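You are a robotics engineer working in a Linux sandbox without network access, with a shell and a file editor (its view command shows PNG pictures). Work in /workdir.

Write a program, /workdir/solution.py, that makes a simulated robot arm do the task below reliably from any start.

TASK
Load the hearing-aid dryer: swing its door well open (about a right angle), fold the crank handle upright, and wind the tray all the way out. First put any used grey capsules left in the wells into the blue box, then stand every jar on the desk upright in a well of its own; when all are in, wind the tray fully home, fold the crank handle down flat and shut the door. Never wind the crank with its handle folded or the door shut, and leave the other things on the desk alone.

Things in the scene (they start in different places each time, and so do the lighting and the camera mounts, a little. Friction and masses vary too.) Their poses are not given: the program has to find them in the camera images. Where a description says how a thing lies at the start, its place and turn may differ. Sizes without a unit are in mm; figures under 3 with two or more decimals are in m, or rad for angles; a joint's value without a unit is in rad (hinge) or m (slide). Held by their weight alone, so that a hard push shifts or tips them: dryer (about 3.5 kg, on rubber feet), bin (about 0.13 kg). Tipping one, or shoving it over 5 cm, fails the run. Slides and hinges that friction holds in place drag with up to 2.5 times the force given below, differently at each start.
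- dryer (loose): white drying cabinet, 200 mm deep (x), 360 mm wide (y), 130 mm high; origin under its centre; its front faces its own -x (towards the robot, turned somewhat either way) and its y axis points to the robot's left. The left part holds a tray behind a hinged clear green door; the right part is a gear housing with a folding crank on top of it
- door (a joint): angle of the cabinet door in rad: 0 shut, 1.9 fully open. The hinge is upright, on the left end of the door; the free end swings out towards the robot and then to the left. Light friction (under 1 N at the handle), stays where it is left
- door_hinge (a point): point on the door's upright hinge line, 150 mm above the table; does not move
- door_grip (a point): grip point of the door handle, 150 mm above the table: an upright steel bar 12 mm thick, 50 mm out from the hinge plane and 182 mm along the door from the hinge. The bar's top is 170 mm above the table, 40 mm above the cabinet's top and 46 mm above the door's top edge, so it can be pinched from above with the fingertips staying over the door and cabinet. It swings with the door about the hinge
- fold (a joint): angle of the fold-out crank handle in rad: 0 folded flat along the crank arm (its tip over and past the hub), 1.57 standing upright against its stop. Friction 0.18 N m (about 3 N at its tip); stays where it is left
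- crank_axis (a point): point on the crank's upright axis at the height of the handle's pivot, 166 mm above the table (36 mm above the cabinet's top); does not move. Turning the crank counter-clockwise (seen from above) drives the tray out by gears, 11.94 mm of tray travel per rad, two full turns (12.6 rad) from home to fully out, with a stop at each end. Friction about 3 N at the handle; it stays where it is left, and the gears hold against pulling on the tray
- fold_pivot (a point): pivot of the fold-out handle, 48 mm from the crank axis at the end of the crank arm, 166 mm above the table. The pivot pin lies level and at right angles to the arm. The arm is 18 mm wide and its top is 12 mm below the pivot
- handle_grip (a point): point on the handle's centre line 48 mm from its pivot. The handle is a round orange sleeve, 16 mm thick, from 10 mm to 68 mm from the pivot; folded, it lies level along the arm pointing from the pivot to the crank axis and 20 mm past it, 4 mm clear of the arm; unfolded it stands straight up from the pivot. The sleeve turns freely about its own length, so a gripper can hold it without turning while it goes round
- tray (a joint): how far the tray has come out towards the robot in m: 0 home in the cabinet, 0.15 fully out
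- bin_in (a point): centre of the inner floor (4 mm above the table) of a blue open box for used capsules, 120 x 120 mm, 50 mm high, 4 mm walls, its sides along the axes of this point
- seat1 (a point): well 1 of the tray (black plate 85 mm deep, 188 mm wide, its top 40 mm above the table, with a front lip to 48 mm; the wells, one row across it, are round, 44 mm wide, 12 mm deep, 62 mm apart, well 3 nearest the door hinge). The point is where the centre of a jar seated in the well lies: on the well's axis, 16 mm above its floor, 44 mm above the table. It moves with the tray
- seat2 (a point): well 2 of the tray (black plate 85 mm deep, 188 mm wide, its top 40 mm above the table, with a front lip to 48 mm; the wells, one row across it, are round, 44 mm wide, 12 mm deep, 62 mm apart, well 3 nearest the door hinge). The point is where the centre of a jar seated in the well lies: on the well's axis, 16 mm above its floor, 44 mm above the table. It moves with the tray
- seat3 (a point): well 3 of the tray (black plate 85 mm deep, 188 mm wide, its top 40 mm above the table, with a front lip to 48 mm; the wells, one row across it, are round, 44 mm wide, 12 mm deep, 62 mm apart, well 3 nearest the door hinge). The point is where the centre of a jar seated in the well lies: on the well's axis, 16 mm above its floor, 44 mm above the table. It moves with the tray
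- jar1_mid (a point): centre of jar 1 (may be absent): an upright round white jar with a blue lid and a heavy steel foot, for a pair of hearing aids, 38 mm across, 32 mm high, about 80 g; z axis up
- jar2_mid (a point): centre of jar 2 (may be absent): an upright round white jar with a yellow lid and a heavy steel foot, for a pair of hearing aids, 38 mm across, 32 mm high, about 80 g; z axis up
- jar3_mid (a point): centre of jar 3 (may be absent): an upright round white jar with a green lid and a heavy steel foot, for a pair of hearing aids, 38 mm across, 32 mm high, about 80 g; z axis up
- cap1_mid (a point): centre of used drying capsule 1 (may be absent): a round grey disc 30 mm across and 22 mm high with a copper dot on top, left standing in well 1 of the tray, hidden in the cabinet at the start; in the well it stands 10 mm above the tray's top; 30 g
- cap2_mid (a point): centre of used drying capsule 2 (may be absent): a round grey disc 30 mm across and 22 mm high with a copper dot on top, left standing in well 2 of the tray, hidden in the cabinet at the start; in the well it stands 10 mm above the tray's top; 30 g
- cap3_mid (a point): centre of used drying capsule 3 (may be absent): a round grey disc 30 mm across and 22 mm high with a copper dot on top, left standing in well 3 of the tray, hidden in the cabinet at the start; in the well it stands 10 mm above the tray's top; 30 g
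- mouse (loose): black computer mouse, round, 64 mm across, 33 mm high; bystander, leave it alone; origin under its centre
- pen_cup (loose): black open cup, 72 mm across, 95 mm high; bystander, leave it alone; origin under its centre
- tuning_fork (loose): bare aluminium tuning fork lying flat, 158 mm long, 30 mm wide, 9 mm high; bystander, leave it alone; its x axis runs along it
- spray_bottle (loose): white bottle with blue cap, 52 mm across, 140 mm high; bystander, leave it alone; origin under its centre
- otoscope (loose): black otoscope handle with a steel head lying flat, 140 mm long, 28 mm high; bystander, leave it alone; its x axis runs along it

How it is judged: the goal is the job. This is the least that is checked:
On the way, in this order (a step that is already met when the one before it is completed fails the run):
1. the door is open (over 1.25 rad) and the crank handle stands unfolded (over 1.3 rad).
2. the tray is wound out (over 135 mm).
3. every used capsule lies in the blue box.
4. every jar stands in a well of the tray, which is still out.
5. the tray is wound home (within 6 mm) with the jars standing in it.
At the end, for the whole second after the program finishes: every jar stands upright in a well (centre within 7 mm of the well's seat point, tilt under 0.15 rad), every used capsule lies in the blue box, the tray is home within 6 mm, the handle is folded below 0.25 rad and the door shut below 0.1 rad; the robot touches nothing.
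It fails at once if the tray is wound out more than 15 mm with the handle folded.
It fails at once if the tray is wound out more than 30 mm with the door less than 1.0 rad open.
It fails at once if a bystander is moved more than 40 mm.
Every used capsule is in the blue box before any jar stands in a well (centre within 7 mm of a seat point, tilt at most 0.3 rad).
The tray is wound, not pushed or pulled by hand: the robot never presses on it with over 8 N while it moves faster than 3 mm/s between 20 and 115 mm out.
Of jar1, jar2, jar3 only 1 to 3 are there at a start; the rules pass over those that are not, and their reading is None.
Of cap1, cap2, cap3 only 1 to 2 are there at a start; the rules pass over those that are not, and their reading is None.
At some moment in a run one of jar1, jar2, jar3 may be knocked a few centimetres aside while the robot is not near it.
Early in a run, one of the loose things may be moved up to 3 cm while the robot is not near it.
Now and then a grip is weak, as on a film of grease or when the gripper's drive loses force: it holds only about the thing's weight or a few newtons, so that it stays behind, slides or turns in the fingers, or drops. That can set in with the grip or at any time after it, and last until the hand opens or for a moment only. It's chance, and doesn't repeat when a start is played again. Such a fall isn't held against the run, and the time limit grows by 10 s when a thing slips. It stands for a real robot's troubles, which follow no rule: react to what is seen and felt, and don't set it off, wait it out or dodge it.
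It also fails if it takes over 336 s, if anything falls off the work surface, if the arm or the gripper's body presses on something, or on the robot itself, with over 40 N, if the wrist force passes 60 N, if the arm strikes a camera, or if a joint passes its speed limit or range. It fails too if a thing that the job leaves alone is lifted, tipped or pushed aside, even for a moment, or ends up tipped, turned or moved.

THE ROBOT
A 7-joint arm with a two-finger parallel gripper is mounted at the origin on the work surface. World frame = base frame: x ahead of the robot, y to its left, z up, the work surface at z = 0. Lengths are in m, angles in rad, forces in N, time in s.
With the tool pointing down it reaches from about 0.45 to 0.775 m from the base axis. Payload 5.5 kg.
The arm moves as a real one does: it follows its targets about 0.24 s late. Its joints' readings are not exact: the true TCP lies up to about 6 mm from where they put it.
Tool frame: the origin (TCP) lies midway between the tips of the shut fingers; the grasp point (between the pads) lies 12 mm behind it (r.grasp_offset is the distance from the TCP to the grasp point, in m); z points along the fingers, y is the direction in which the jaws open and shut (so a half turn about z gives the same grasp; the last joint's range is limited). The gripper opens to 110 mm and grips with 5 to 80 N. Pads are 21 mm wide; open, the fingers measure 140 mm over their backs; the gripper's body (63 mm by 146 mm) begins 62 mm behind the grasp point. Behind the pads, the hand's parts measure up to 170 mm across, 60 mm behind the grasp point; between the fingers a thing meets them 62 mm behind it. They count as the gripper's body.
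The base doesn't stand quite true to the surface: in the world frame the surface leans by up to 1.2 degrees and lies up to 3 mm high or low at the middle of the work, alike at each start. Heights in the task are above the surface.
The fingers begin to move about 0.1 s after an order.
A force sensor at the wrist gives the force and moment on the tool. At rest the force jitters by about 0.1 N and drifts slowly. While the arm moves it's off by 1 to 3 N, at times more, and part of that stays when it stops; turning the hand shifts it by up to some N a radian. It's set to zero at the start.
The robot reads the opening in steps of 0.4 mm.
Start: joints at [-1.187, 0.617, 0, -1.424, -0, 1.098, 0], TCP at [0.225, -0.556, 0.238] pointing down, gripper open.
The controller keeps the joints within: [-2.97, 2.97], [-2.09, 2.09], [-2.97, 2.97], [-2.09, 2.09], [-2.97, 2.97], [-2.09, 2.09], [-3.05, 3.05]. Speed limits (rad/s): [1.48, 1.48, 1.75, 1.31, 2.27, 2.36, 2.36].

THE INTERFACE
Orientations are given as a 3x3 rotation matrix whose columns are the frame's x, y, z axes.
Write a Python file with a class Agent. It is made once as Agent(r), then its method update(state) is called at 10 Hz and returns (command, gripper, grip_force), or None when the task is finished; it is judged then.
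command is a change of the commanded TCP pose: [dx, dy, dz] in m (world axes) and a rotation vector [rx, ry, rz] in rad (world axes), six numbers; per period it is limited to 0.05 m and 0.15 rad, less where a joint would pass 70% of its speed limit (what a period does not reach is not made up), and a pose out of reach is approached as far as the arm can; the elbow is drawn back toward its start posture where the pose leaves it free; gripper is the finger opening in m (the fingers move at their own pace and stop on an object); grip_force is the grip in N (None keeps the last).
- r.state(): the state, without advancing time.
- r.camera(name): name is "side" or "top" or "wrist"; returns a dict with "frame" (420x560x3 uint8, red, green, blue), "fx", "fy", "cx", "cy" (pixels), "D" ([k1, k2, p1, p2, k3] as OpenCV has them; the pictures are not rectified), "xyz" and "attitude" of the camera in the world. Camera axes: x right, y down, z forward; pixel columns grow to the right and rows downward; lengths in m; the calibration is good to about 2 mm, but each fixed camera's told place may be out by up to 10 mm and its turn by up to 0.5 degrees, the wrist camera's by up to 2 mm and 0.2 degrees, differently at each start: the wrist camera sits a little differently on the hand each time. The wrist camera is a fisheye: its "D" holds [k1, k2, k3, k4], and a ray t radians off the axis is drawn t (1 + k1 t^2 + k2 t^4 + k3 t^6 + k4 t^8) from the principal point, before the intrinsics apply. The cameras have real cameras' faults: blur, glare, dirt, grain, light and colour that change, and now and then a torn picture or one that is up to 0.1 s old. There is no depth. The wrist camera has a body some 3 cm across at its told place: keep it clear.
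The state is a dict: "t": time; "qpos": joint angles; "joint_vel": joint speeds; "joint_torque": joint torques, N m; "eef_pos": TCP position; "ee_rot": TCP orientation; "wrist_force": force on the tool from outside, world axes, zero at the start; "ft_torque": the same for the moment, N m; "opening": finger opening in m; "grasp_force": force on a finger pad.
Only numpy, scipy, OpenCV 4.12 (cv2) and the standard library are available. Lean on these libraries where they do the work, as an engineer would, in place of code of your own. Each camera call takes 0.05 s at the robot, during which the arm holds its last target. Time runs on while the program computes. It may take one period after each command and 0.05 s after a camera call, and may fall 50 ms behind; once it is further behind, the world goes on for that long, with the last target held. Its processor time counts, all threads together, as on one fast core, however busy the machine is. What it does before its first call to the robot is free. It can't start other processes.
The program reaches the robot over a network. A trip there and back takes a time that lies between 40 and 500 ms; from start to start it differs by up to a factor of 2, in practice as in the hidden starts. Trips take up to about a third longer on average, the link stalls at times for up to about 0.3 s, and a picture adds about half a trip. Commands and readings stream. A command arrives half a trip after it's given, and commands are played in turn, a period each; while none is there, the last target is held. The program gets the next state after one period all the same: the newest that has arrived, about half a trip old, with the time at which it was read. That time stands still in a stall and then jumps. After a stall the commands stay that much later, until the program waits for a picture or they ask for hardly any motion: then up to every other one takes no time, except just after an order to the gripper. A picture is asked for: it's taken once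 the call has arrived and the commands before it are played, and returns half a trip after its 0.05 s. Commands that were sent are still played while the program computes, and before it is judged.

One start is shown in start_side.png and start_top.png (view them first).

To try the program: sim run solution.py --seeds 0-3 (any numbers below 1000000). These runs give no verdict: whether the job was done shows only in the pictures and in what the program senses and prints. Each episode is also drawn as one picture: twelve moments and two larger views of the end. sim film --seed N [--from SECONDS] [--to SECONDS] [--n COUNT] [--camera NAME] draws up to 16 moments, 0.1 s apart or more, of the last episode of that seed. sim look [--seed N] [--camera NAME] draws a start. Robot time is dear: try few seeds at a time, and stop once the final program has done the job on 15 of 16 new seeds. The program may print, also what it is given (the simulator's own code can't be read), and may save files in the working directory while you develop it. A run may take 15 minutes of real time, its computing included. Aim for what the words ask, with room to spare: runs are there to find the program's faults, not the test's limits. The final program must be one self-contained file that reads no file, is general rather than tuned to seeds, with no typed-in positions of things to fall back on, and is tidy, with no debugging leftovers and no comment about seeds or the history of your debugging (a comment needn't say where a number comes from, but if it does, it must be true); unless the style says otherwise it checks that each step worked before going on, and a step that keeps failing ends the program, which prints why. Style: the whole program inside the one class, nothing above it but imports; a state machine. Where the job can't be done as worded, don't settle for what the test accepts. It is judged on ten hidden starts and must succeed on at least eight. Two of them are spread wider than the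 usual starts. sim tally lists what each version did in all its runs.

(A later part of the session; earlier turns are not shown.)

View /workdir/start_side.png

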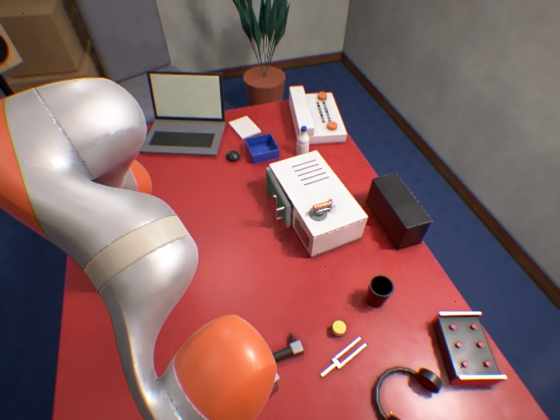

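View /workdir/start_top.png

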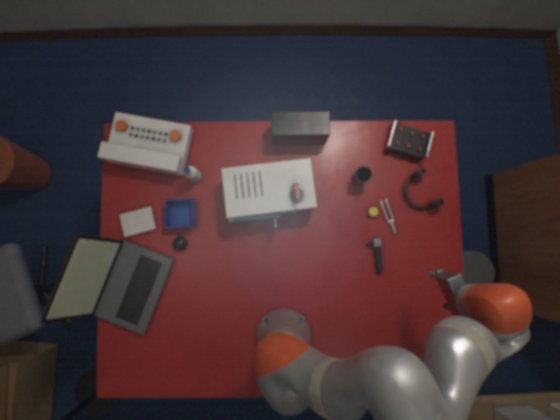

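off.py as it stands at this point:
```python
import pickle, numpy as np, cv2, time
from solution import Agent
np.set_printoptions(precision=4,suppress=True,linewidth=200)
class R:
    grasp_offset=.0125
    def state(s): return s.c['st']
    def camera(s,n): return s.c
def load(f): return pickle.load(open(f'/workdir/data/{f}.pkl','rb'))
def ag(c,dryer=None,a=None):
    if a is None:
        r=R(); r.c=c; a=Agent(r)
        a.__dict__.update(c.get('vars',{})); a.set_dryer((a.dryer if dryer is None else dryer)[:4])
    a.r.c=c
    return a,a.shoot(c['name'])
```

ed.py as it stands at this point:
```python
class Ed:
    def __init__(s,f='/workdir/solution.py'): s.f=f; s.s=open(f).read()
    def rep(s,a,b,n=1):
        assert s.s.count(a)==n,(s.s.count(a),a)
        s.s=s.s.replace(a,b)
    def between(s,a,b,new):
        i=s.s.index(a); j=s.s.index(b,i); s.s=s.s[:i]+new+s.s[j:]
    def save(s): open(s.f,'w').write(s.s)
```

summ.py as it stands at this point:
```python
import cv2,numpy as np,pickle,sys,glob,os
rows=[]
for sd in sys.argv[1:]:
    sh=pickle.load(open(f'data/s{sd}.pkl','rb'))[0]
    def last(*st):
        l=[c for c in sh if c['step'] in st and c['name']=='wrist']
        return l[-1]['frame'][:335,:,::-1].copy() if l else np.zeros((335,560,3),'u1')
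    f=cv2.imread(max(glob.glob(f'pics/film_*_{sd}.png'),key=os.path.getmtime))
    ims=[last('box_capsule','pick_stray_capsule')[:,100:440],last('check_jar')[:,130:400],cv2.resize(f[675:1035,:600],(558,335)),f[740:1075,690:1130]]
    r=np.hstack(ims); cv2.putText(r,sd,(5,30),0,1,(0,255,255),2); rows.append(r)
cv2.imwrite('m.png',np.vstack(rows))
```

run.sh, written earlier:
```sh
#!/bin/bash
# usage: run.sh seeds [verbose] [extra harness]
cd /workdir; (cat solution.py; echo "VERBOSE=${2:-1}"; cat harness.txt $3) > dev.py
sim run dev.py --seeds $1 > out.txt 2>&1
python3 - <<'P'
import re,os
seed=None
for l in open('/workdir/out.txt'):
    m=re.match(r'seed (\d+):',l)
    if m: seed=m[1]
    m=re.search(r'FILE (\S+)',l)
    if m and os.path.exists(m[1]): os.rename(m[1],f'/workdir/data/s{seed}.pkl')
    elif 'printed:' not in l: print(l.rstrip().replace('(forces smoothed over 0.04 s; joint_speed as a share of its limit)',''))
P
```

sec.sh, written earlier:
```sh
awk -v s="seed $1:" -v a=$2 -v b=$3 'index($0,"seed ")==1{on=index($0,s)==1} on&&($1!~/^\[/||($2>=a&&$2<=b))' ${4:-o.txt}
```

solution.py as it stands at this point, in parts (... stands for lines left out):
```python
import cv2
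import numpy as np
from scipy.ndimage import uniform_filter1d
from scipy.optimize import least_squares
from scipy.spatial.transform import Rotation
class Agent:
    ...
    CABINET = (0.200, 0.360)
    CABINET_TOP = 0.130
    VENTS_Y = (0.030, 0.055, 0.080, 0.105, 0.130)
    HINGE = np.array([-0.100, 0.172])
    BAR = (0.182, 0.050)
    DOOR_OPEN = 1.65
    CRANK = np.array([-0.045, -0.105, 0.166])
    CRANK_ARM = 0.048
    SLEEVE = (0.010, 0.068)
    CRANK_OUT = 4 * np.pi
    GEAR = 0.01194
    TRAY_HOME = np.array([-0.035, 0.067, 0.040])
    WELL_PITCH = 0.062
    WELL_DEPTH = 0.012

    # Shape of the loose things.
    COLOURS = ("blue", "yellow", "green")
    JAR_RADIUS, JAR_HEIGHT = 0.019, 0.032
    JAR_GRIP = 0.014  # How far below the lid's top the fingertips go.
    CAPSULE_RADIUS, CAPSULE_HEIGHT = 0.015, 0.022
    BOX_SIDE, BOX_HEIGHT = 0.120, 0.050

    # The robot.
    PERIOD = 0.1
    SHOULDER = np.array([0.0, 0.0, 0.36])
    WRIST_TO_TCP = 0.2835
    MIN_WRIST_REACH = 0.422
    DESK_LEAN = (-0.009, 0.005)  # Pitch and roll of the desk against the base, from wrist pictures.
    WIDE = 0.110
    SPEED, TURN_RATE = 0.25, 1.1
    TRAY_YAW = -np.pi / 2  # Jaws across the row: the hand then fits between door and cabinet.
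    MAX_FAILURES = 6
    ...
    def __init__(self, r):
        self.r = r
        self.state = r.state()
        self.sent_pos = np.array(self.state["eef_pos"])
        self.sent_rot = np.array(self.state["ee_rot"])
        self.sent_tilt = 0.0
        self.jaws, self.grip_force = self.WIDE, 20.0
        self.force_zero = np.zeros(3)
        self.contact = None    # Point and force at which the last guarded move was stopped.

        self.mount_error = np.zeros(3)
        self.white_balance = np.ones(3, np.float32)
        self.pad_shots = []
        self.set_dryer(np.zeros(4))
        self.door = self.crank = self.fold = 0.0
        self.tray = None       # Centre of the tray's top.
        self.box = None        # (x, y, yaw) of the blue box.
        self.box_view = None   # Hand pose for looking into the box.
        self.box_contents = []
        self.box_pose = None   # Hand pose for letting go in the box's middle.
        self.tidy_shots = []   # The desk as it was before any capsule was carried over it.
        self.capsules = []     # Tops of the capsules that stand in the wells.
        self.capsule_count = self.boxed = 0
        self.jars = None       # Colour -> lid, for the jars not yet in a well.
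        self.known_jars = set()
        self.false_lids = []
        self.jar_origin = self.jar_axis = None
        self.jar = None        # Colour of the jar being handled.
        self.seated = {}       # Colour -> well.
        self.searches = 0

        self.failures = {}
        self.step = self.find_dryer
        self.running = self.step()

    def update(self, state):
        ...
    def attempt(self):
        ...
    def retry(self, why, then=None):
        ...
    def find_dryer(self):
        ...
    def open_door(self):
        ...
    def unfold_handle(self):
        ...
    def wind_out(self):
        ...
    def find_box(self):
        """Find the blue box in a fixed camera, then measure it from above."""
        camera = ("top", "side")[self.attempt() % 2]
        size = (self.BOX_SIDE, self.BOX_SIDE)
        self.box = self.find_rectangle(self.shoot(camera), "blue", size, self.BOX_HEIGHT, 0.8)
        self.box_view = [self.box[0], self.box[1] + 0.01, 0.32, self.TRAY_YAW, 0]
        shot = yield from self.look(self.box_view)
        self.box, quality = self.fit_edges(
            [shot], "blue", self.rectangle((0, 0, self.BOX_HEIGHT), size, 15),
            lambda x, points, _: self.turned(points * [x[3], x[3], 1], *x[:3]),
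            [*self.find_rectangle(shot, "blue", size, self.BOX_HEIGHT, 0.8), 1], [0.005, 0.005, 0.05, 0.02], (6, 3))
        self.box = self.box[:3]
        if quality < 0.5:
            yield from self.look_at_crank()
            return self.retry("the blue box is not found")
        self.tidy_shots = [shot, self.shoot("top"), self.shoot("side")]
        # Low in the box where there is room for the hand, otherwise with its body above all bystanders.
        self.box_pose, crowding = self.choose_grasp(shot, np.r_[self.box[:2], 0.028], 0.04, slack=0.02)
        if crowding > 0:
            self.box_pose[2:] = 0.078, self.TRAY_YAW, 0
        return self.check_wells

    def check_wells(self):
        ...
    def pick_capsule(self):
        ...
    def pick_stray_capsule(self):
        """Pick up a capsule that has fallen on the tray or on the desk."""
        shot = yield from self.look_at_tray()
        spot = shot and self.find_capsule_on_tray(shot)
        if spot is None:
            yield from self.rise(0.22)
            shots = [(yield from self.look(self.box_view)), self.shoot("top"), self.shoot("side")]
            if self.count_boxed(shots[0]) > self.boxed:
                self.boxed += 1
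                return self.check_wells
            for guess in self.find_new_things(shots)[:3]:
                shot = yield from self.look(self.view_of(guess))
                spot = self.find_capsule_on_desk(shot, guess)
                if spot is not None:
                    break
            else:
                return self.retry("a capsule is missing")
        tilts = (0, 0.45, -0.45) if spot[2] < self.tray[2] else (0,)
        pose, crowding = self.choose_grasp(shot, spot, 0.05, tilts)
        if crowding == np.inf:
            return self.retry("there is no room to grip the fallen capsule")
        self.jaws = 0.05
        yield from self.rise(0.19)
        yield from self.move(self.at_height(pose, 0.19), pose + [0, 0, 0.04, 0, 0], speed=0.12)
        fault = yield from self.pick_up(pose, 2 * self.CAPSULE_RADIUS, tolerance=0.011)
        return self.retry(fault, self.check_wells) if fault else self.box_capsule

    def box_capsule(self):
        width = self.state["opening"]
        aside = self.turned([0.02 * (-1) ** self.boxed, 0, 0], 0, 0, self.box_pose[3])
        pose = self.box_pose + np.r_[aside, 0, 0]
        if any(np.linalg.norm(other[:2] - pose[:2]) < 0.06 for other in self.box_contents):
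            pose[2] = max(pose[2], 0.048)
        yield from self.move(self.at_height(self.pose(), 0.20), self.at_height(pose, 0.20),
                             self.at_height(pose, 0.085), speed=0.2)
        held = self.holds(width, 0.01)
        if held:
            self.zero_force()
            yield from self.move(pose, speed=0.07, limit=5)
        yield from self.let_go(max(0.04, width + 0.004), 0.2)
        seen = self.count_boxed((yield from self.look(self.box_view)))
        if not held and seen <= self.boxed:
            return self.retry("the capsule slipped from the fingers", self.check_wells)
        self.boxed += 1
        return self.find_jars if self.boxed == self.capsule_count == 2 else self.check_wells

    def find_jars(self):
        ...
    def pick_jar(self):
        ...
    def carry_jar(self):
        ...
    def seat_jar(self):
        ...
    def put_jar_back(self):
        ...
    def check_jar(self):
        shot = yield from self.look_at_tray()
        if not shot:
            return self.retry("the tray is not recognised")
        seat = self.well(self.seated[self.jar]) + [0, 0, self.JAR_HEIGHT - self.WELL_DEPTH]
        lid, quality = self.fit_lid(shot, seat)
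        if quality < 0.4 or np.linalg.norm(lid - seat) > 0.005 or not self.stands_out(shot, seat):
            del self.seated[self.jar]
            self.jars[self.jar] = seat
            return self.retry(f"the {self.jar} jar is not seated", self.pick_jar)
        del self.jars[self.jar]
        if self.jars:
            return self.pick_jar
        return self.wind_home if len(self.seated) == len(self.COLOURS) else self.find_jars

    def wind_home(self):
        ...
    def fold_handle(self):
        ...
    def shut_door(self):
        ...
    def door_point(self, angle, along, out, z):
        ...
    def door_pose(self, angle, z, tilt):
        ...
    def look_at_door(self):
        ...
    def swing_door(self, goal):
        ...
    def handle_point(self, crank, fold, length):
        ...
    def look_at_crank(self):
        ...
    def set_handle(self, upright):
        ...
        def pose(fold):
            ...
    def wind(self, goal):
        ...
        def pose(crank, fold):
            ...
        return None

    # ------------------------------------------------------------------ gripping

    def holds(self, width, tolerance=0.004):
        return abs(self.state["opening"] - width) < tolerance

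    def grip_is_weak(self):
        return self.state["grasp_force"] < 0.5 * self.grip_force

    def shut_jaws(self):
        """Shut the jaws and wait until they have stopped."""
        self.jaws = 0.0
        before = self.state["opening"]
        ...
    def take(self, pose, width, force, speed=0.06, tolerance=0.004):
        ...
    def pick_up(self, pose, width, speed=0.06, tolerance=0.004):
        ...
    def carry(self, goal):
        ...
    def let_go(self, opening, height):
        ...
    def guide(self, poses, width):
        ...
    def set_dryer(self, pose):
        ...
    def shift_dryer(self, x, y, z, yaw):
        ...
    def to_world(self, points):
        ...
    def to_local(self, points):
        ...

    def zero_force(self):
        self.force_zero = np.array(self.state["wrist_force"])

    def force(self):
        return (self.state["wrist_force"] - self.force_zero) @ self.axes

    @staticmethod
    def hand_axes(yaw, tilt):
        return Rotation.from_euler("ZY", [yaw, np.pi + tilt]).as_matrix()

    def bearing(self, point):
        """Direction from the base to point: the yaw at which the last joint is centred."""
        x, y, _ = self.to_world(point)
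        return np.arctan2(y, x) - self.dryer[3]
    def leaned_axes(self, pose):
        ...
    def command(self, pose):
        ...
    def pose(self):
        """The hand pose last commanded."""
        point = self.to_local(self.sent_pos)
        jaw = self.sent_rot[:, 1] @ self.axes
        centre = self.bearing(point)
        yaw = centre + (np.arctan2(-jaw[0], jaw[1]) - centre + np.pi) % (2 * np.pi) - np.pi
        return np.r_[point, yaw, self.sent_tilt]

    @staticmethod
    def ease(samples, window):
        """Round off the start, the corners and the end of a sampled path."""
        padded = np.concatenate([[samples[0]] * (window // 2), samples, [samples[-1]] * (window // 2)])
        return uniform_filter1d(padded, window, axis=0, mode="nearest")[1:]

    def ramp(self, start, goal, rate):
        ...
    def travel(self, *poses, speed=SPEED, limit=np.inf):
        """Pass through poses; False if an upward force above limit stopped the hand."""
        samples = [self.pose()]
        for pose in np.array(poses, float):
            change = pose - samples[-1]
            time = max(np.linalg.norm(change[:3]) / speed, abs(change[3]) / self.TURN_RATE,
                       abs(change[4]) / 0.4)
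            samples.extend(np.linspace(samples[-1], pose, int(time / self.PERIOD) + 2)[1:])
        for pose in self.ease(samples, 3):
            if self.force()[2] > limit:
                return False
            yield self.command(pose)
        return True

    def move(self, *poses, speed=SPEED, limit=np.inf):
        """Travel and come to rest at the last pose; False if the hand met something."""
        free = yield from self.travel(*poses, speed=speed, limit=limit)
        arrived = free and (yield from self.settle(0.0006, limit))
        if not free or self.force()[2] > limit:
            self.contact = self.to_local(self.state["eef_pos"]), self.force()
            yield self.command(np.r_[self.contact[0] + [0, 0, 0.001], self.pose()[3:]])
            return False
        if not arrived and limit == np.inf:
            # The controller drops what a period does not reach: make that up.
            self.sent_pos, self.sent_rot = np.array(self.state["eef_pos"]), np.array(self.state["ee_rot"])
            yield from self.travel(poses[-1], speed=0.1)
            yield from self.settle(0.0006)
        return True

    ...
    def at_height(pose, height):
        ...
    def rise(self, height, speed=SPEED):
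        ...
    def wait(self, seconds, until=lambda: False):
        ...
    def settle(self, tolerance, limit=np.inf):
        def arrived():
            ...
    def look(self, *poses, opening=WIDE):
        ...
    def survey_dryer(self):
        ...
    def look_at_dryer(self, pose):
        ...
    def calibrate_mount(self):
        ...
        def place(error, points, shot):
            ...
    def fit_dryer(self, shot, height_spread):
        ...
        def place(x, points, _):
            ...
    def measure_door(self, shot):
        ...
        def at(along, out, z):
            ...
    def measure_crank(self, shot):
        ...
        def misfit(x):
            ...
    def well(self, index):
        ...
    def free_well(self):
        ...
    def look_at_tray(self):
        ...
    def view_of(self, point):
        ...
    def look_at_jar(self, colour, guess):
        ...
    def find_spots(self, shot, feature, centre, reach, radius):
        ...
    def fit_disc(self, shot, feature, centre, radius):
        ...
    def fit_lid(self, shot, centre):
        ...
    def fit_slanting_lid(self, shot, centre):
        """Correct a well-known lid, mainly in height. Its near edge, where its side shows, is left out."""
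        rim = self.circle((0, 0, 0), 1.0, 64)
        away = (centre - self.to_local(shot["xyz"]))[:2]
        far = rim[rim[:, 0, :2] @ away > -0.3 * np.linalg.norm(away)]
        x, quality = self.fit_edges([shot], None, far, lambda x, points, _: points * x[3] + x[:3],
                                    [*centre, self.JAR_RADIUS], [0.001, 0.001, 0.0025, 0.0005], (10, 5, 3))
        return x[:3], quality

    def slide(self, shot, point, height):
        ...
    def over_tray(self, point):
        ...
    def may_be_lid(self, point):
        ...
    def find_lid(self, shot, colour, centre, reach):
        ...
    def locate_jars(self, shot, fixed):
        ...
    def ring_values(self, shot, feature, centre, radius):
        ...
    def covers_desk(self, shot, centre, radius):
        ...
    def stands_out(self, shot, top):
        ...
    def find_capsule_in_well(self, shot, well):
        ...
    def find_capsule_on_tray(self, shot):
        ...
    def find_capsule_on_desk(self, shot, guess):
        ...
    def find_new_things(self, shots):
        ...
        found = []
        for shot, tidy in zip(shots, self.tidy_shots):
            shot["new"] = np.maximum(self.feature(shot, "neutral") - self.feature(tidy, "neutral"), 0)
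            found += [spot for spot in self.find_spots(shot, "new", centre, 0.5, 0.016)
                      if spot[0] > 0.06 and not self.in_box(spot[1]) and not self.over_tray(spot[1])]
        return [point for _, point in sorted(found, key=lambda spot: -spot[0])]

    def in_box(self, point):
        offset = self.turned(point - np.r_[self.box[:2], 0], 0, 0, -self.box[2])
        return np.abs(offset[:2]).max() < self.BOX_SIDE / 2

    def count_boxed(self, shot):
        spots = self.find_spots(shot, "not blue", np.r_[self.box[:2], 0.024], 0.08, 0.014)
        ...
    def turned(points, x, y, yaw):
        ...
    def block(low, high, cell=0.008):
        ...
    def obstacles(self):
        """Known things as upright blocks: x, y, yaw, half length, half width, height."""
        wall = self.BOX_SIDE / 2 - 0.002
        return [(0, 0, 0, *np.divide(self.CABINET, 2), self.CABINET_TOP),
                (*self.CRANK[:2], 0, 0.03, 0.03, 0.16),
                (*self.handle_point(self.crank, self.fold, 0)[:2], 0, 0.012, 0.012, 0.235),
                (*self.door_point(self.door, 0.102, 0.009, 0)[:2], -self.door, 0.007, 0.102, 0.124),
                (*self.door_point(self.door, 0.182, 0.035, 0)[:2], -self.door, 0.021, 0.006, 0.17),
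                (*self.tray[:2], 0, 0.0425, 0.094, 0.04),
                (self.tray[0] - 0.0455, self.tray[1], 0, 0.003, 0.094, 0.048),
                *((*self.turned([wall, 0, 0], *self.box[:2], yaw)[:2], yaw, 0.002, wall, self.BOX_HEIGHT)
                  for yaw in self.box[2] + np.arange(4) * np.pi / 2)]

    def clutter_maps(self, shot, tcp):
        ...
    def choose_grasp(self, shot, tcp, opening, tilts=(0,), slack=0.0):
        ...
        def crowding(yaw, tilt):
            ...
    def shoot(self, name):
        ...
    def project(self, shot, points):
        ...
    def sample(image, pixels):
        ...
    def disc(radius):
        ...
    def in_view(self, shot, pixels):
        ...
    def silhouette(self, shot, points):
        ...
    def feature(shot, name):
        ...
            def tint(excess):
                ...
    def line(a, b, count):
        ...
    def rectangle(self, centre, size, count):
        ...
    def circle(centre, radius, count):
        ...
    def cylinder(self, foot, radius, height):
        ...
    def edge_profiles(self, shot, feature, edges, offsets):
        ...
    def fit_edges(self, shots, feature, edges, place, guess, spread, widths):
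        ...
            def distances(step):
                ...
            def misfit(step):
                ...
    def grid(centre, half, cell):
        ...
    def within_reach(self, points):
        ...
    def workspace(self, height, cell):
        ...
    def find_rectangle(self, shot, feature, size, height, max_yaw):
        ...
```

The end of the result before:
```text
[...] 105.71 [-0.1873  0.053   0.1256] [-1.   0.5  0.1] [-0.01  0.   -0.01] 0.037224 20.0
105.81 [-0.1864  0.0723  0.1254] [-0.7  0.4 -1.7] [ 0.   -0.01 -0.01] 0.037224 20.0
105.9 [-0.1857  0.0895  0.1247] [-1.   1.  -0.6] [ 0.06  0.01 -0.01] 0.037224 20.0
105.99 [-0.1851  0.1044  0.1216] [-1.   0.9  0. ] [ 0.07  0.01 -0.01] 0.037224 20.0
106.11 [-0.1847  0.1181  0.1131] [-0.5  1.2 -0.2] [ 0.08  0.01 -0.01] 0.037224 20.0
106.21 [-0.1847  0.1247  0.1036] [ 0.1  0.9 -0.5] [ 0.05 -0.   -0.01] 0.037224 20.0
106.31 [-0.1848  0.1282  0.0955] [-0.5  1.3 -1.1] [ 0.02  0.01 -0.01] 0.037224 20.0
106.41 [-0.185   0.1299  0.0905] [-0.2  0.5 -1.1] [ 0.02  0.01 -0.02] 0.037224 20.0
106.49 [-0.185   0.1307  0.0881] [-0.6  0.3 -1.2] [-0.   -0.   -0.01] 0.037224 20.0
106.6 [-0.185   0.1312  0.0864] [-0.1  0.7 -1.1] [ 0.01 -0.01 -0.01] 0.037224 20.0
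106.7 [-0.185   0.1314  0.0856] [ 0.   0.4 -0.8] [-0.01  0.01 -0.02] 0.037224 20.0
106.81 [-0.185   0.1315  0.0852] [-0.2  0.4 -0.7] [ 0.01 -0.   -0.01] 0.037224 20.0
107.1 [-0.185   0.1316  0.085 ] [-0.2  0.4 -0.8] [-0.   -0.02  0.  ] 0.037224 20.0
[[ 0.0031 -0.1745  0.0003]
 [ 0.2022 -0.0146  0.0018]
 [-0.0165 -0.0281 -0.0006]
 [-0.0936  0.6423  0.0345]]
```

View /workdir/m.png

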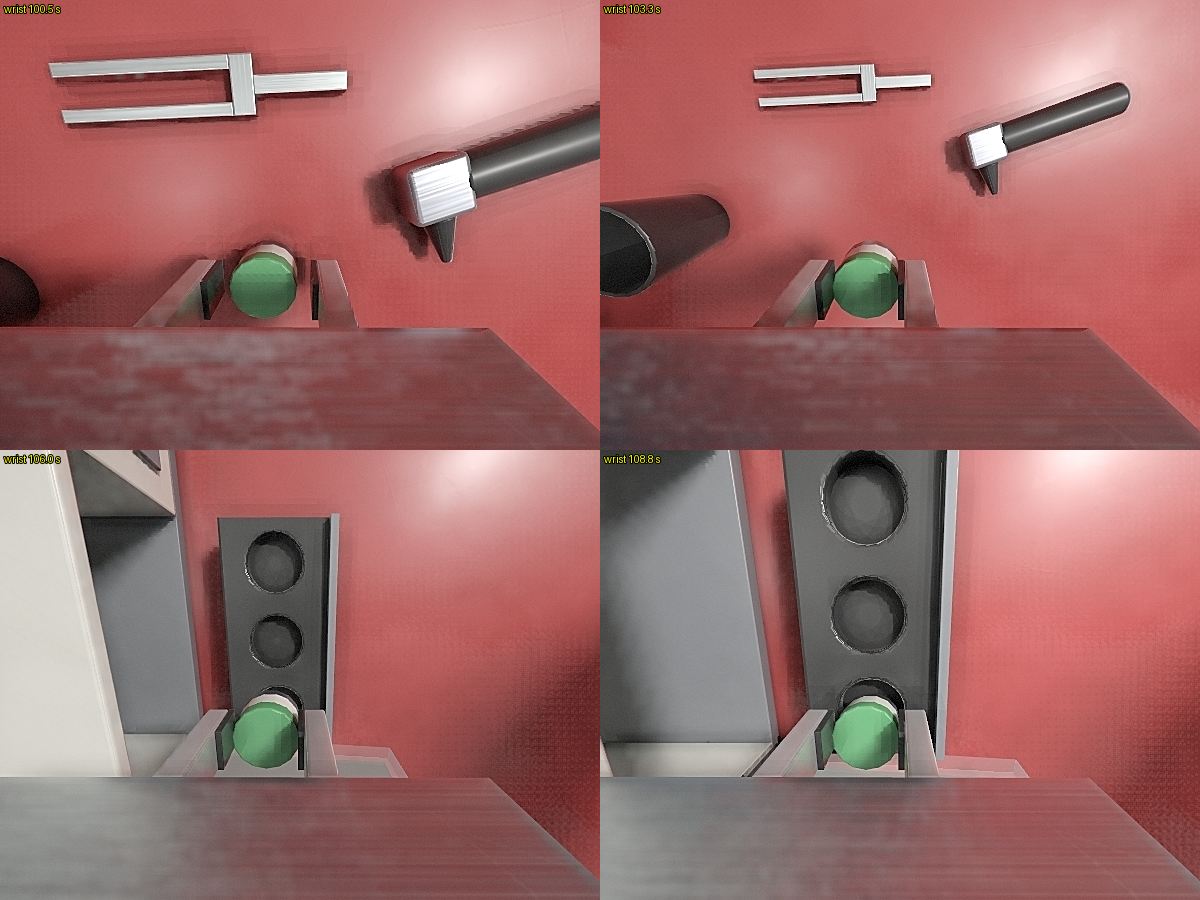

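```bash
cd /workdir; python3 - <<'E'
from off import *
for f in ('s7','s8','s9'):
    sh,log=load(f); a,_=ag(sh[18]); print(f)
    L=[l[0] for l in log if l[2]=='seat_jar']; Fz=np.array([l['wrist_force'][2] for l in L])
    for i in range(8,len(L)-3):
        if Fz[i]>5 and Fz[i]==Fz[i-3:i+4].max():
            F=(L[i]['wrist_force']-L[i-8]['wrist_force'])@a.axes; T=(L[i]['ft_torque']-L[i-8]['ft_torque'])@a.axes
            print(a.to_local(L[i]['eef_pos'])*1e3,F.round(1),[(np.cross([0,0,1],T+np.cross([0,0,h],F))[:2]/F[2]*1e3).round() for h in (.2,.215,.23)])
sh,log=load('s0')
for i in (16,17,24,25):
    a,s=ag(sh[i]); g=a.jars['blue']; l,q=a.fit_lid(s,g); print(a.find_spots(s,'blue',g,.1,.019)[:1],l-g,q,a.ring_values(s,'red',l,.014).max())
E
```

```text
s7
[-183.8     132.8714   47.9353] [-3.7 -0.9 15.6] [array([-4.,  3.]), array([-1.,  4.]), array([3., 5.])]
[-184.7003   69.0804   48.0257] [-4.  -0.9 16.7] [array([-2.,  3.]), array([1., 4.]), array([5., 5.])]
[-183.2849    8.7656   47.3084] [-3.9 -0.5 16.6] [array([-3., -3.]), array([ 1., -2.]), array([ 4., -2.])]
s8
[-184.2501  131.0042   62.2682] [-2.3 -6.5 12.9] [array([3., 7.]), array([ 5., 14.]), array([ 8., 22.])]
[-184.1798  135.3041   62.7067] [-2.9 -3.4 16.1] [array([-4., -3.]), array([-2.,  0.]), array([1., 4.])]
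[-184.2922  128.3991   60.7015] [-0.8 -7.8 10.4] [array([-8., 12.]), array([-7., 24.]), array([-5., 35.])]
[-180.2596  131.8131   56.2746] [-2.9 -4.7  8.3] [array([-24.,   2.]), array([-18.,  10.]), array([-13.,  19.])]
[-188.0882  131.2129   57.5913] [ 0.1 -4.1  8.4] [array([-10.,   2.]), array([-10.,  10.]), array([-11.,  17.])]
[-185.0211  131.1078   55.9109] [ 1.5 -4.8  6.5] [array([-14.,   9.]), array([-17.,  20.]), array([-21.,  31.])]
s9
[-183.2121  127.7915   55.2549] [-2.9  4.8 10.2] [array([5., 0.]), array([ 9., -7.]), array([ 14., -14.])]
[-183.4445  130.4591   54.4006] [-5.  -3.4 13.1] [array([13.,  9.]), array([19., 13.]), array([25., 17.])]
[-182.6564  125.5688   54.8468] [ 0.9  6.4 14. ] [array([-0., -1.]), array([-1., -8.]), array([ -2., -15.])]
[-180.5278  126.9741   54.6461] [-6.3  1.4 16.7] [array([ 9., -2.]), array([14., -3.]), array([20., -4.])]
[-185.8703  129.5259   51.7818] [-3.9  7.3 10.1] [array([14.,  4.]), array([20., -6.]), array([ 25., -17.])]
[(np.float32(0.042215142), array([-0.002 , -0.3921,  0.032 ]))] [0.0025 0.0001 0.    ] 1.0 0.0
[(np.float32(0.050939392), array([-0.0946, -0.3945,  0.032 ]))] [ 0.003  -0.0001  0.    ] 0.8125 0.0
[(np.float32(0.041646563), array([-0.0945, -0.3924,  0.032 ]))] [0.0025 0.0005 0.    ] 1.0 0.0
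[(np.float32(0.05553596), array([-0.0161, -0.3901,  0.032 ]))] [ 0.0028 -0.0001  0.    ] 0.7291666666666666 0.0
```

```bash
cd /workdir; python3 - <<'E'
from ed import Ed
e=Ed()
e.between('''            self.contact = self.to_local''','''            return False
        if not arrived''','''            yield from self.back_off()
''')
e.rep('''    @staticmethod
    def at_height''','''    def back_off(self):
        """Ease off a contact, and note its place and its peak force."""
        point, forces = self.to_local(self.state["eef_pos"]), []
        for _ in range(5):
            forces.append(self.force())
            yield self.command(np.r_[point + [0, 0, 0.001], self.pose()[3:]])
        self.contact = point, max(forces, key=np.linalg.norm)

    @staticmethod
    def at_height''')
e.rep("[0.001, 0.001, 0.0025, 0.0005]","[0.001, 0.001, 0.003, 0.002]")
e.save()
E
cat > touch.txt <<'E'
_B2=Agent
class Agent(_B2):
    def take(s,pose,width,*a,**k):
        if abs(width-.03)<1e-4 and not hasattr(s,'_t'):
            s._t=1
            yield from s.move(pose+[0,0,.002,0,0]); yield from s.wait(.5); s.zero_force()
            for d in np.arange(.002,-.008,-.0001):
                yield s.command(pose+[0,0,d,0,0])
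                if s.force()[2]>1.2: break
            print('touch at',round(s.to_local(s.state['eef_pos'])[2]*1e3,1),'planned',round(pose[2]*1e3,1))
            yield s.command(pose+[0,0,.003,0,0]); yield from s.wait(.7)
        return (yield from super().take(pose,width,*a,**k))
E
cat > rep.sh <<'E'
grep -vE '^ *\[|drawn' o.txt; grep -E '^seed.*ran|grasp|guarded False|fit tray' o.txt | awk '/fit tray/{if(t++)next} /^seed/{t=0} 1'
E
./run.sh 0,8,9 1 touch.txt > o.txt; bash rep.sh; python3 summ.py 0 8 9
```

View /workdir/m.png

```text
seed 0: ran (182.42 s, 2.42 s of it while the program computed)
  peaks : {'wrist_N': 13.38, 'joint_speed': 0.61}
    touch at 40.3 planned 43.3
    79 s, pick_capsule: the grip feels weak; gripping again.
    Done
seed 8: ran (200.22 s, 2.45 s of it while the program computed)
  peaks : {'wrist_N': 11.92, 'joint_speed': 0.62}
    touch at 40.1 planned 44.0
    85 s, pick_capsule: the grip grew weak; trying again.
    91 s, pick_capsule: the grip feels weak; gripping again.
    96 s, pick_capsule: the grip grew weak; trying again.
    Done
seed 9: ran (208.52 s, 2.38 s of it while the program computed)
  peaks : {'wrist_N': 13.74, 'joint_speed': 0.55}
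    touch at 40.9 planned 44.7
    Done
3 run
seed 0: ran (182.42 s, 2.42 s of it while the program computed)
       [11] 65.9 grasp (array([-0.077 ,  0.3396,  0.028 , -0.6545,  0.    ]), np.float32(0.038545497))
       [12] 68.7 fit tray [-0.1848  0.0659  0.038 ] 0.76
       [16] 101.8 grasp (array([-0.0984, -0.3909,  0.018 , -3.1416,  0.    ]), np.float32(2.0379903))
       [18] 122.3 guarded False [-0.1849  0.1279  0.05  ] [ 0.2  0.1 -0.3] peak 14.3
seed 8: ran (200.22 s, 2.45 s of it while the program computed)
       [11] 66.8 grasp (array([-0.0781,  0.3218,  0.028 , -1.9635,  0.    ]), np.float32(0.0))
       [12] 69.5 fit tray [-0.1856  0.0685  0.0397] 0.88
       [18] 124.8 grasp (array([-0.2121, -0.4271,  0.018 , -1.5708,  0.    ]), np.float32(0.0))
seed 9: ran (208.52 s, 2.38 s of it while the program computed)
       [11] 64.4 grasp (array([-0.1891,  0.3536,  0.028 , -1.309 ,  0.    ]), np.float32(0.0))
       [12] 67.4 fit tray [-0.1859  0.0669  0.0404] 0.81
       [17] 113.9 grasp (array([-0.3439, -0.1603,  0.018 , -0.5236,  0.    ]), np.float32(0.0))
       [21] 134.3 grasp (array([-0.162 , -0.4172,  0.018 , -1.5708,  0.    ]), np.float32(0.0))
```

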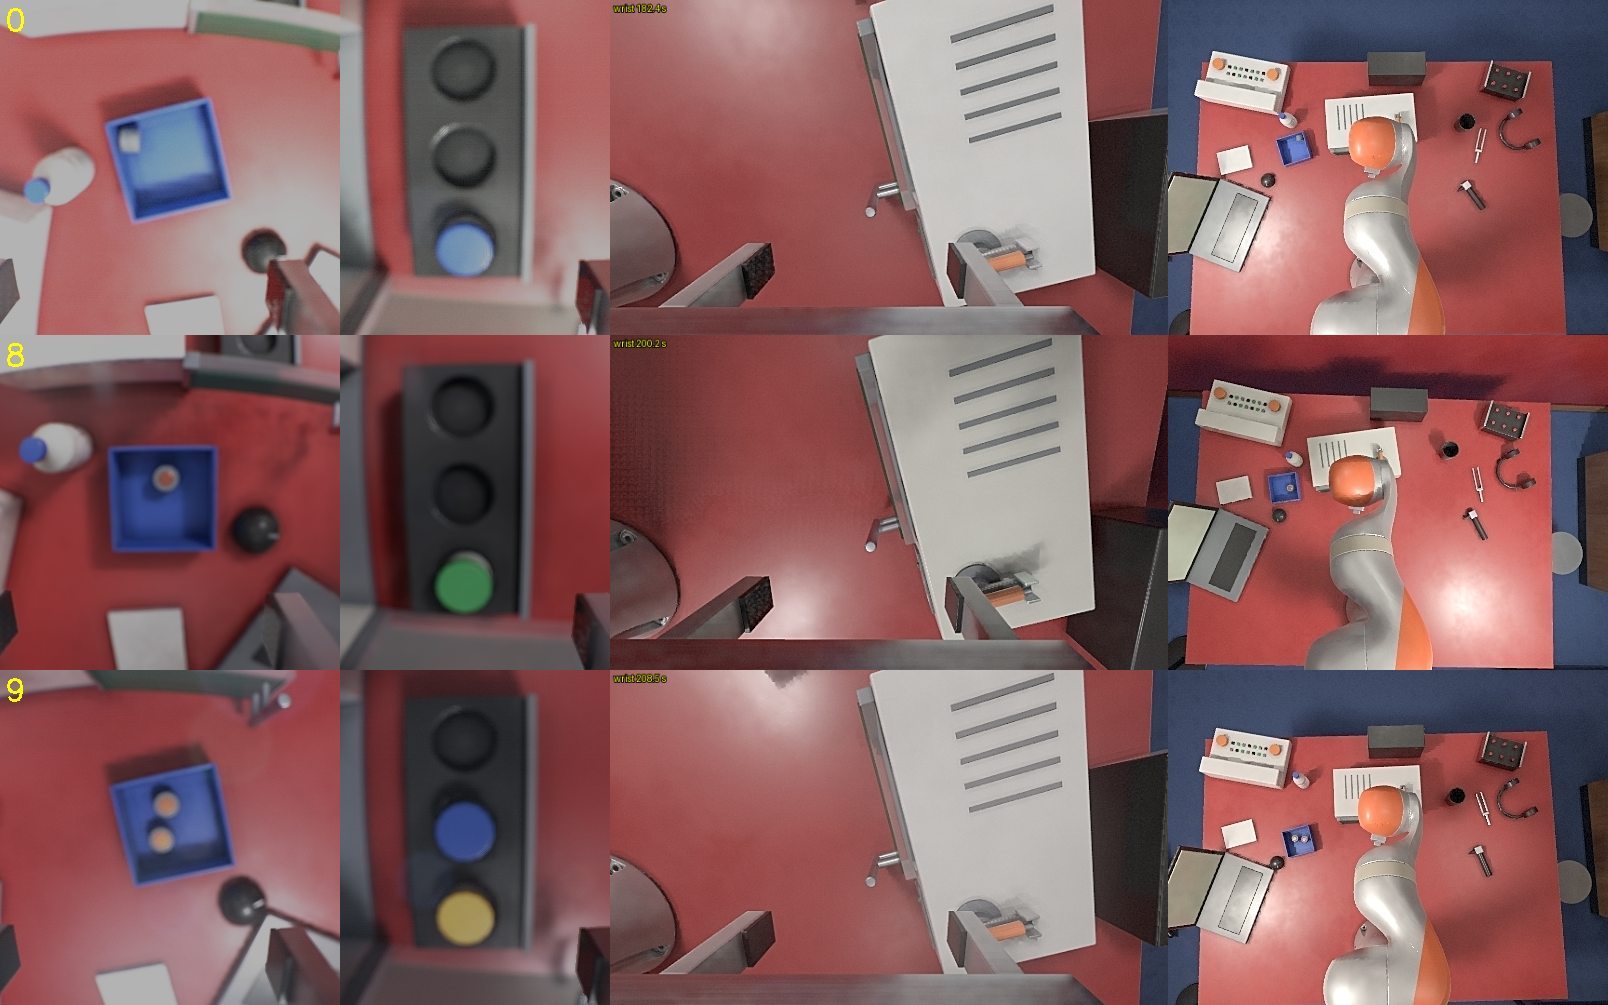

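```bash
cd /workdir; cat > weak.py <<'E'
from off import *
import sys
for f in sys.argv[1:]:
    sh,log=load('s'+f); a,_=ag(sh[8]); seg=[]
    for l in log:
        if l[3]==0: seg.append(l)
        elif seg:
            g=[x for x in seg if x[0]['grasp_force']>0]
            if g and (min(x[0]['grasp_force']/x[4] for x in g[1:] or g)<.5 or seg[-1][0]['opening']<.008):
                k=[id(x) for x in seg].index(id(g[0]))
                print(f,seg[0][2],round(g[0][0]['t'],1),' '.join('%d:%.1f/%.0f'%(a.to_local(x[0]['eef_pos'])[2]*1e3,x[0]['grasp_force'],x[0]['opening']*1e3) for x in seg[k::2][-40:]))
            seg=[]
E
python3 weak.py 0 8 7 3; sim film --seed 0 --from 85.5 --to 87.7 --n 12 --camera wrist;cp $(ls -t pics/part* | head -1) m.png; bash sec.sh 0 78 92
```

View /workdir/m.png

```text
0 pick_capsule 79.2 43:20.0/29
8 pick_capsule 81.0 44:20.0/29 44:10.5/29 44:7.5/30 45:7.5/30 51:7.5/30 58:7.5/30 64:7.5/30 67:7.5/30 68:7.5/30 68:7.5/30 64:7.5/30 56:7.5/30 49:7.5/30 46:7.5/30
8 pick_capsule 90.5 43:20.0/29 43:1.8/30 43:1.4/30
8 pick_capsule 91.6 43:20.0/29 43:7.4/30 43:7.1/30 43:7.1/30 43:7.1/30 45:7.1/30 52:7.1/30 60:7.1/30 66:7.1/30 68:7.1/30 68:7.1/30 68:7.1/30 64:7.1/30 57:7.1/30 49:7.1/30 46:7.1/30
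7 pick_jar 135.5 18:20.0/38 18:14.9/38 18:1.6/38 20:1.6/38 26:1.6/38 33:0.0/17 40:0.0/0 42:0.0/0
3 pick_capsule 70.2 44:20.0/29 44:1.3/30 44:1.0/30 44:1.0/30 48:1.0/30 56:0.0/3 63:0.0/0 68:0.0/0
picture: /workdir/pics/part_5_0.png
seed 0: ran (182.42 s, 2.42 s of it while the program computed)
  peaks : {'wrist_N': 13.38, 'joint_speed': 0.61}
    touch at 40.3 planned 43.3
    79 s, pick_capsule: the grip feels weak; gripping again.
       [12] 80.5 take None 0.0293 20.0 [ 0.  -0.1  0.1]
       [12] 81.9 -> box_capsule
       [13] 89.6 spots not blue [(0.38, [-0.028, 0.319, 0.024]), (0.07, [-0.107, 0.345, 0.024]), (0.07, [-0.063, 0.261, 0.024])]
       [13] 89.6 -> check_wells
    Done
```

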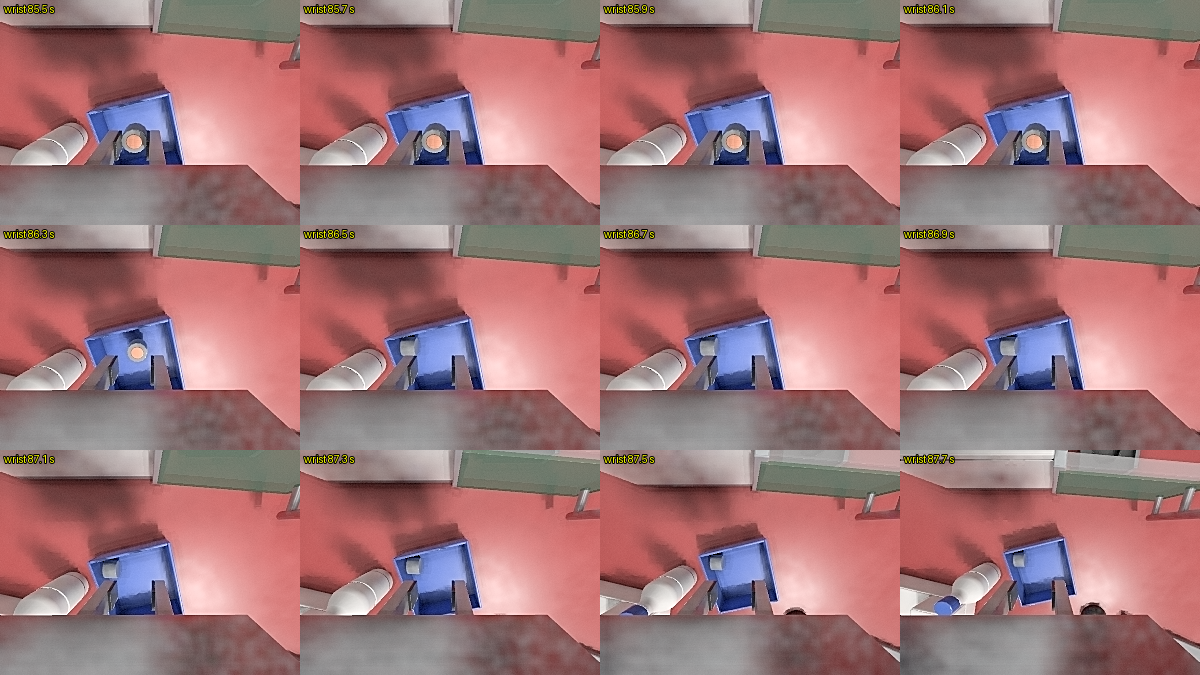

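```bash
cd /workdir; python3 - <<'E'
from ed import Ed
e=Ed()
e.rep('''        # Low in the box where there is room for the hand, otherwise with its body above all bystanders.
''','''        # Let go low in the box if there is room for the hand, else with its body above all bystanders.
        # Once the spray bottle is placed, other bright patches (glare, paper) do no harm.
        self.bottle = self.find_bottle(shot)
''')
e.rep("        if crowding > 0:\n","        if crowding > (0 if self.bottle is None else 1):\n")
e.rep('''    def in_box(self, point):''','''    def find_bottle(self, shot):
        """Top of the spray bottle's blue cap, if it stands near the box."""
        for strength, spot in self.find_spots(shot, "blue", np.r_[self.box[:2], self.BOTTLE_HEIGHT], 0.25, 0.013):
            if strength > 0.06 and not self.in_box(self.slide(shot, spot, self.BOX_HEIGHT), 0.01):
                return spot
        return None

    def in_box(self, point, margin=0.0):''')
e.rep(".max() < self.BOX_SIDE / 2\n",".max() < self.BOX_SIDE / 2 + margin\n")
e.rep("    BOX_SIDE, BOX_HEIGHT = 0.120, 0.050\n","    BOX_SIDE, BOX_HEIGHT = 0.120, 0.050\n    BOTTLE_HEIGHT = 0.140\n")
e.rep("        self.box_contents = []\n","        self.box_contents = []\n        self.bottle = None\n")
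e.rep('''        return [(0, 0, 0, *np.divide(self.CABINET, 2), self.CABINET_TOP),''','''        bottle = [] if self.bottle is None else [(*self.bottle[:2], 0, 0.034, 0.034, self.BOTTLE_HEIGHT)]
        return [*bottle,
                (0, 0, 0, *np.divide(self.CABINET, 2), self.CABINET_TOP),''')
e.rep('''    def grip_is_weak(self):
        return self.state["grasp_force"] < 0.5 * self.grip_force''','''    def grip_is_weak(self):
        return self.state["grasp_force"] < 0.25 * self.grip_force''')
e.rep('''        self.boxed += 1
        return self.find_jars''','''        self.boxed += 1
        self.failures.clear()
        return self.find_jars''')
e.rep('''        del self.jars[self.jar]
        if self.jars:''','''        del self.jars[self.jar]
        self.failures.clear()
        if self.jars:''')
e.save()
E
cat > drop.txt <<'E'
_B2=Agent
class Agent(_B2):
    def update(s,st):
        if not hasattr(s,'_rng'): s._rng=np.random.default_rng(); s._k=0; s._nm=None; s._done=set(); s._at=-9
        out=super().update(st)
        if out is None: return out
        n=s.step.__name__
        if n=='wind_home': s.step=None; print('END OF TEST'); return super().update(st)
        if n!=s._nm:
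            s._nm=n; s._k=0; s._at=-9; key=(n,s.boxed,len(s.seated))
            if n in('box_capsule','carry_jar') and key not in s._done: s._done.add(key); s._at=s._rng.integers(8,28)
        s._k+=1
        if s._at<=s._k<s._at+2:
            if s._k==s._at: print('DROP',round(st['t'],1),s.to_local(st['eef_pos']))
            return out[0],.06,out[2]
        return out
E
python3 - <<'E'
from off import *
for f in ('s0','s3','s7','s8','s9'):
    sh,_=load(f); c=[c for c in sh if c['step']=='box_capsule'][0]; a,s=ag(c); a.bottle=a.find_bottle(s); print(a.box,a.bottle,a.choose_grasp(s,np.r_[a.box[:2],.028],.04,slack=.02))
E
./run.sh 13,14 1 drop.txt > o.txt; bash rep.sh; python3 summ.py 13 14
```

View /workdir/m.png

```text
[-0.077   0.3396  0.2424] [0.0449 0.3526 0.14  ] (array([-0.077 ,  0.3396,  0.028 , -0.3927,  0.    ]), np.float32(0.06591672))
[-0.1686  0.4225 -0.3197] [-0.0126  0.3868  0.14  ] (array([-0.1686,  0.4225,  0.028 , -1.5708,  0.    ]), np.float32(0.0))
[-0.2134  0.4062 -0.0798] [-0.3158  0.3932  0.14  ] (array([-0.2134,  0.4062,  0.028 ,  0.    ,  0.    ]), np.float32(0.0))
[-0.0781  0.3218  0.0068] [0.0356 0.26   0.14  ] (array([-0.0781,  0.3218,  0.028 , -1.9635,  0.    ]), np.float32(0.0))
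[-0.1891  0.3536  0.2154] None (array([-0.1891,  0.3536,  0.028 , -1.309 ,  0.    ]), np.float32(0.0))
seed 13: stopped at 184.01 s: the force at the wrist passed 60 N (184.01 s, 3.09 s of it while the program computed)
  peaks : {'wrist_N': 61.45, 'joint_speed': 0.65}
    DROP 77.2 [-0.1852  0.2783  0.2001]
    82 s, box_capsule: the capsule slipped from the fingers; trying again.
    97 s, pick_stray_capsule: the jaws shut to 0 mm; trying again.
    DROP 154.1 [-0.1858  0.0455  0.125 ]
    156 s, carry_jar: the green jar slipped from the fingers; trying again.
seed 14: ran (181.99 s, 1.16 s of it while the program computed)
  peaks : {'wrist_N': 12.82, 'joint_speed': 0.46}
    DROP 74.7 [-0.1846  0.1097  0.1966]
    81 s, box_capsule: the capsule slipped from the fingers; trying again.
    110 s, pick_stray_capsule: the jaws shut to 0 mm; trying again.
    124 s, pick_stray_capsule: the jaws shut to 0 mm; trying again.
    138 s, pick_stray_capsule: the jaws shut to 0 mm; trying again.
    152 s, pick_stray_capsule: the jaws shut to 0 mm; trying again.
    166 s, pick_stray_capsule: the jaws shut to 0 mm; trying again.
    Giving up, pick_stray_capsule keeps failing: the jaws shut to 0 mm.
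2 run
       [11] 65.5 grasp (array([-0.191 ,  0.4458,  0.028 , -1.4399,  0.    ]), np.float32(0.0))
       [12] 70.3 fit tray [-0.1863  0.0674  0.0399] 1.0
       [15] 87.7 grasp (array([-0.167 ,  0.0988,  0.0519,  0.    ,  0.    ]), np.float64(10.204703055201582))
       [21] 112.2 grasp (array([-0.0707,  0.3445,  0.011 ,  0.    , -0.45  ]), np.float32(0.0))
       [25] 144.9 grasp (array([-0.1738, -0.1587,  0.018 , -2.4871,  0.    ]), np.float32(0.0))
       [30] 171.2 grasp (array([-0.1773, -0.2367,  0.018 , -1.5708,  0.    ]), np.float32(0.0))
seed 14: ran (181.99 s, 1.16 s of it while the program computed)
       [11] 65.5 grasp (array([-0.1746,  0.4247,  0.028 , -1.9635,  0.    ]), np.float32(0.0))
       [12] 68.8 fit tray [-0.1854  0.0673  0.0395] 0.65
       [17] 101.6 grasp (array([-0.1642,  0.0358,  0.0522, -0.2618,  0.    ]), np.float32(0.0))
       [19] 116.4 grasp (array([-0.1642,  0.0357,  0.0522, -0.2618,  0.    ]), np.float32(0.0))
       [21] 130.7 grasp (array([-0.1624,  0.0356,  0.0523, -0.2618,  0.    ]), np.float32(0.0))
       [23] 144.8 grasp (array([-0.1623,  0.0948,  0.0515, -0.1309,  0.    ]), np.float64(0.3209246622815538))
       [25] 159.2 grasp (array([-0.1627,  0.095 ,  0.0528, -0.1309,  0.    ]), np.float64(0.3425906247476593))
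       [27] 172.9 grasp (array([-0.1631,  0.0949,  0.053 , -0.1309,  0.    ]), np.float64(0.3108376232193791))
```

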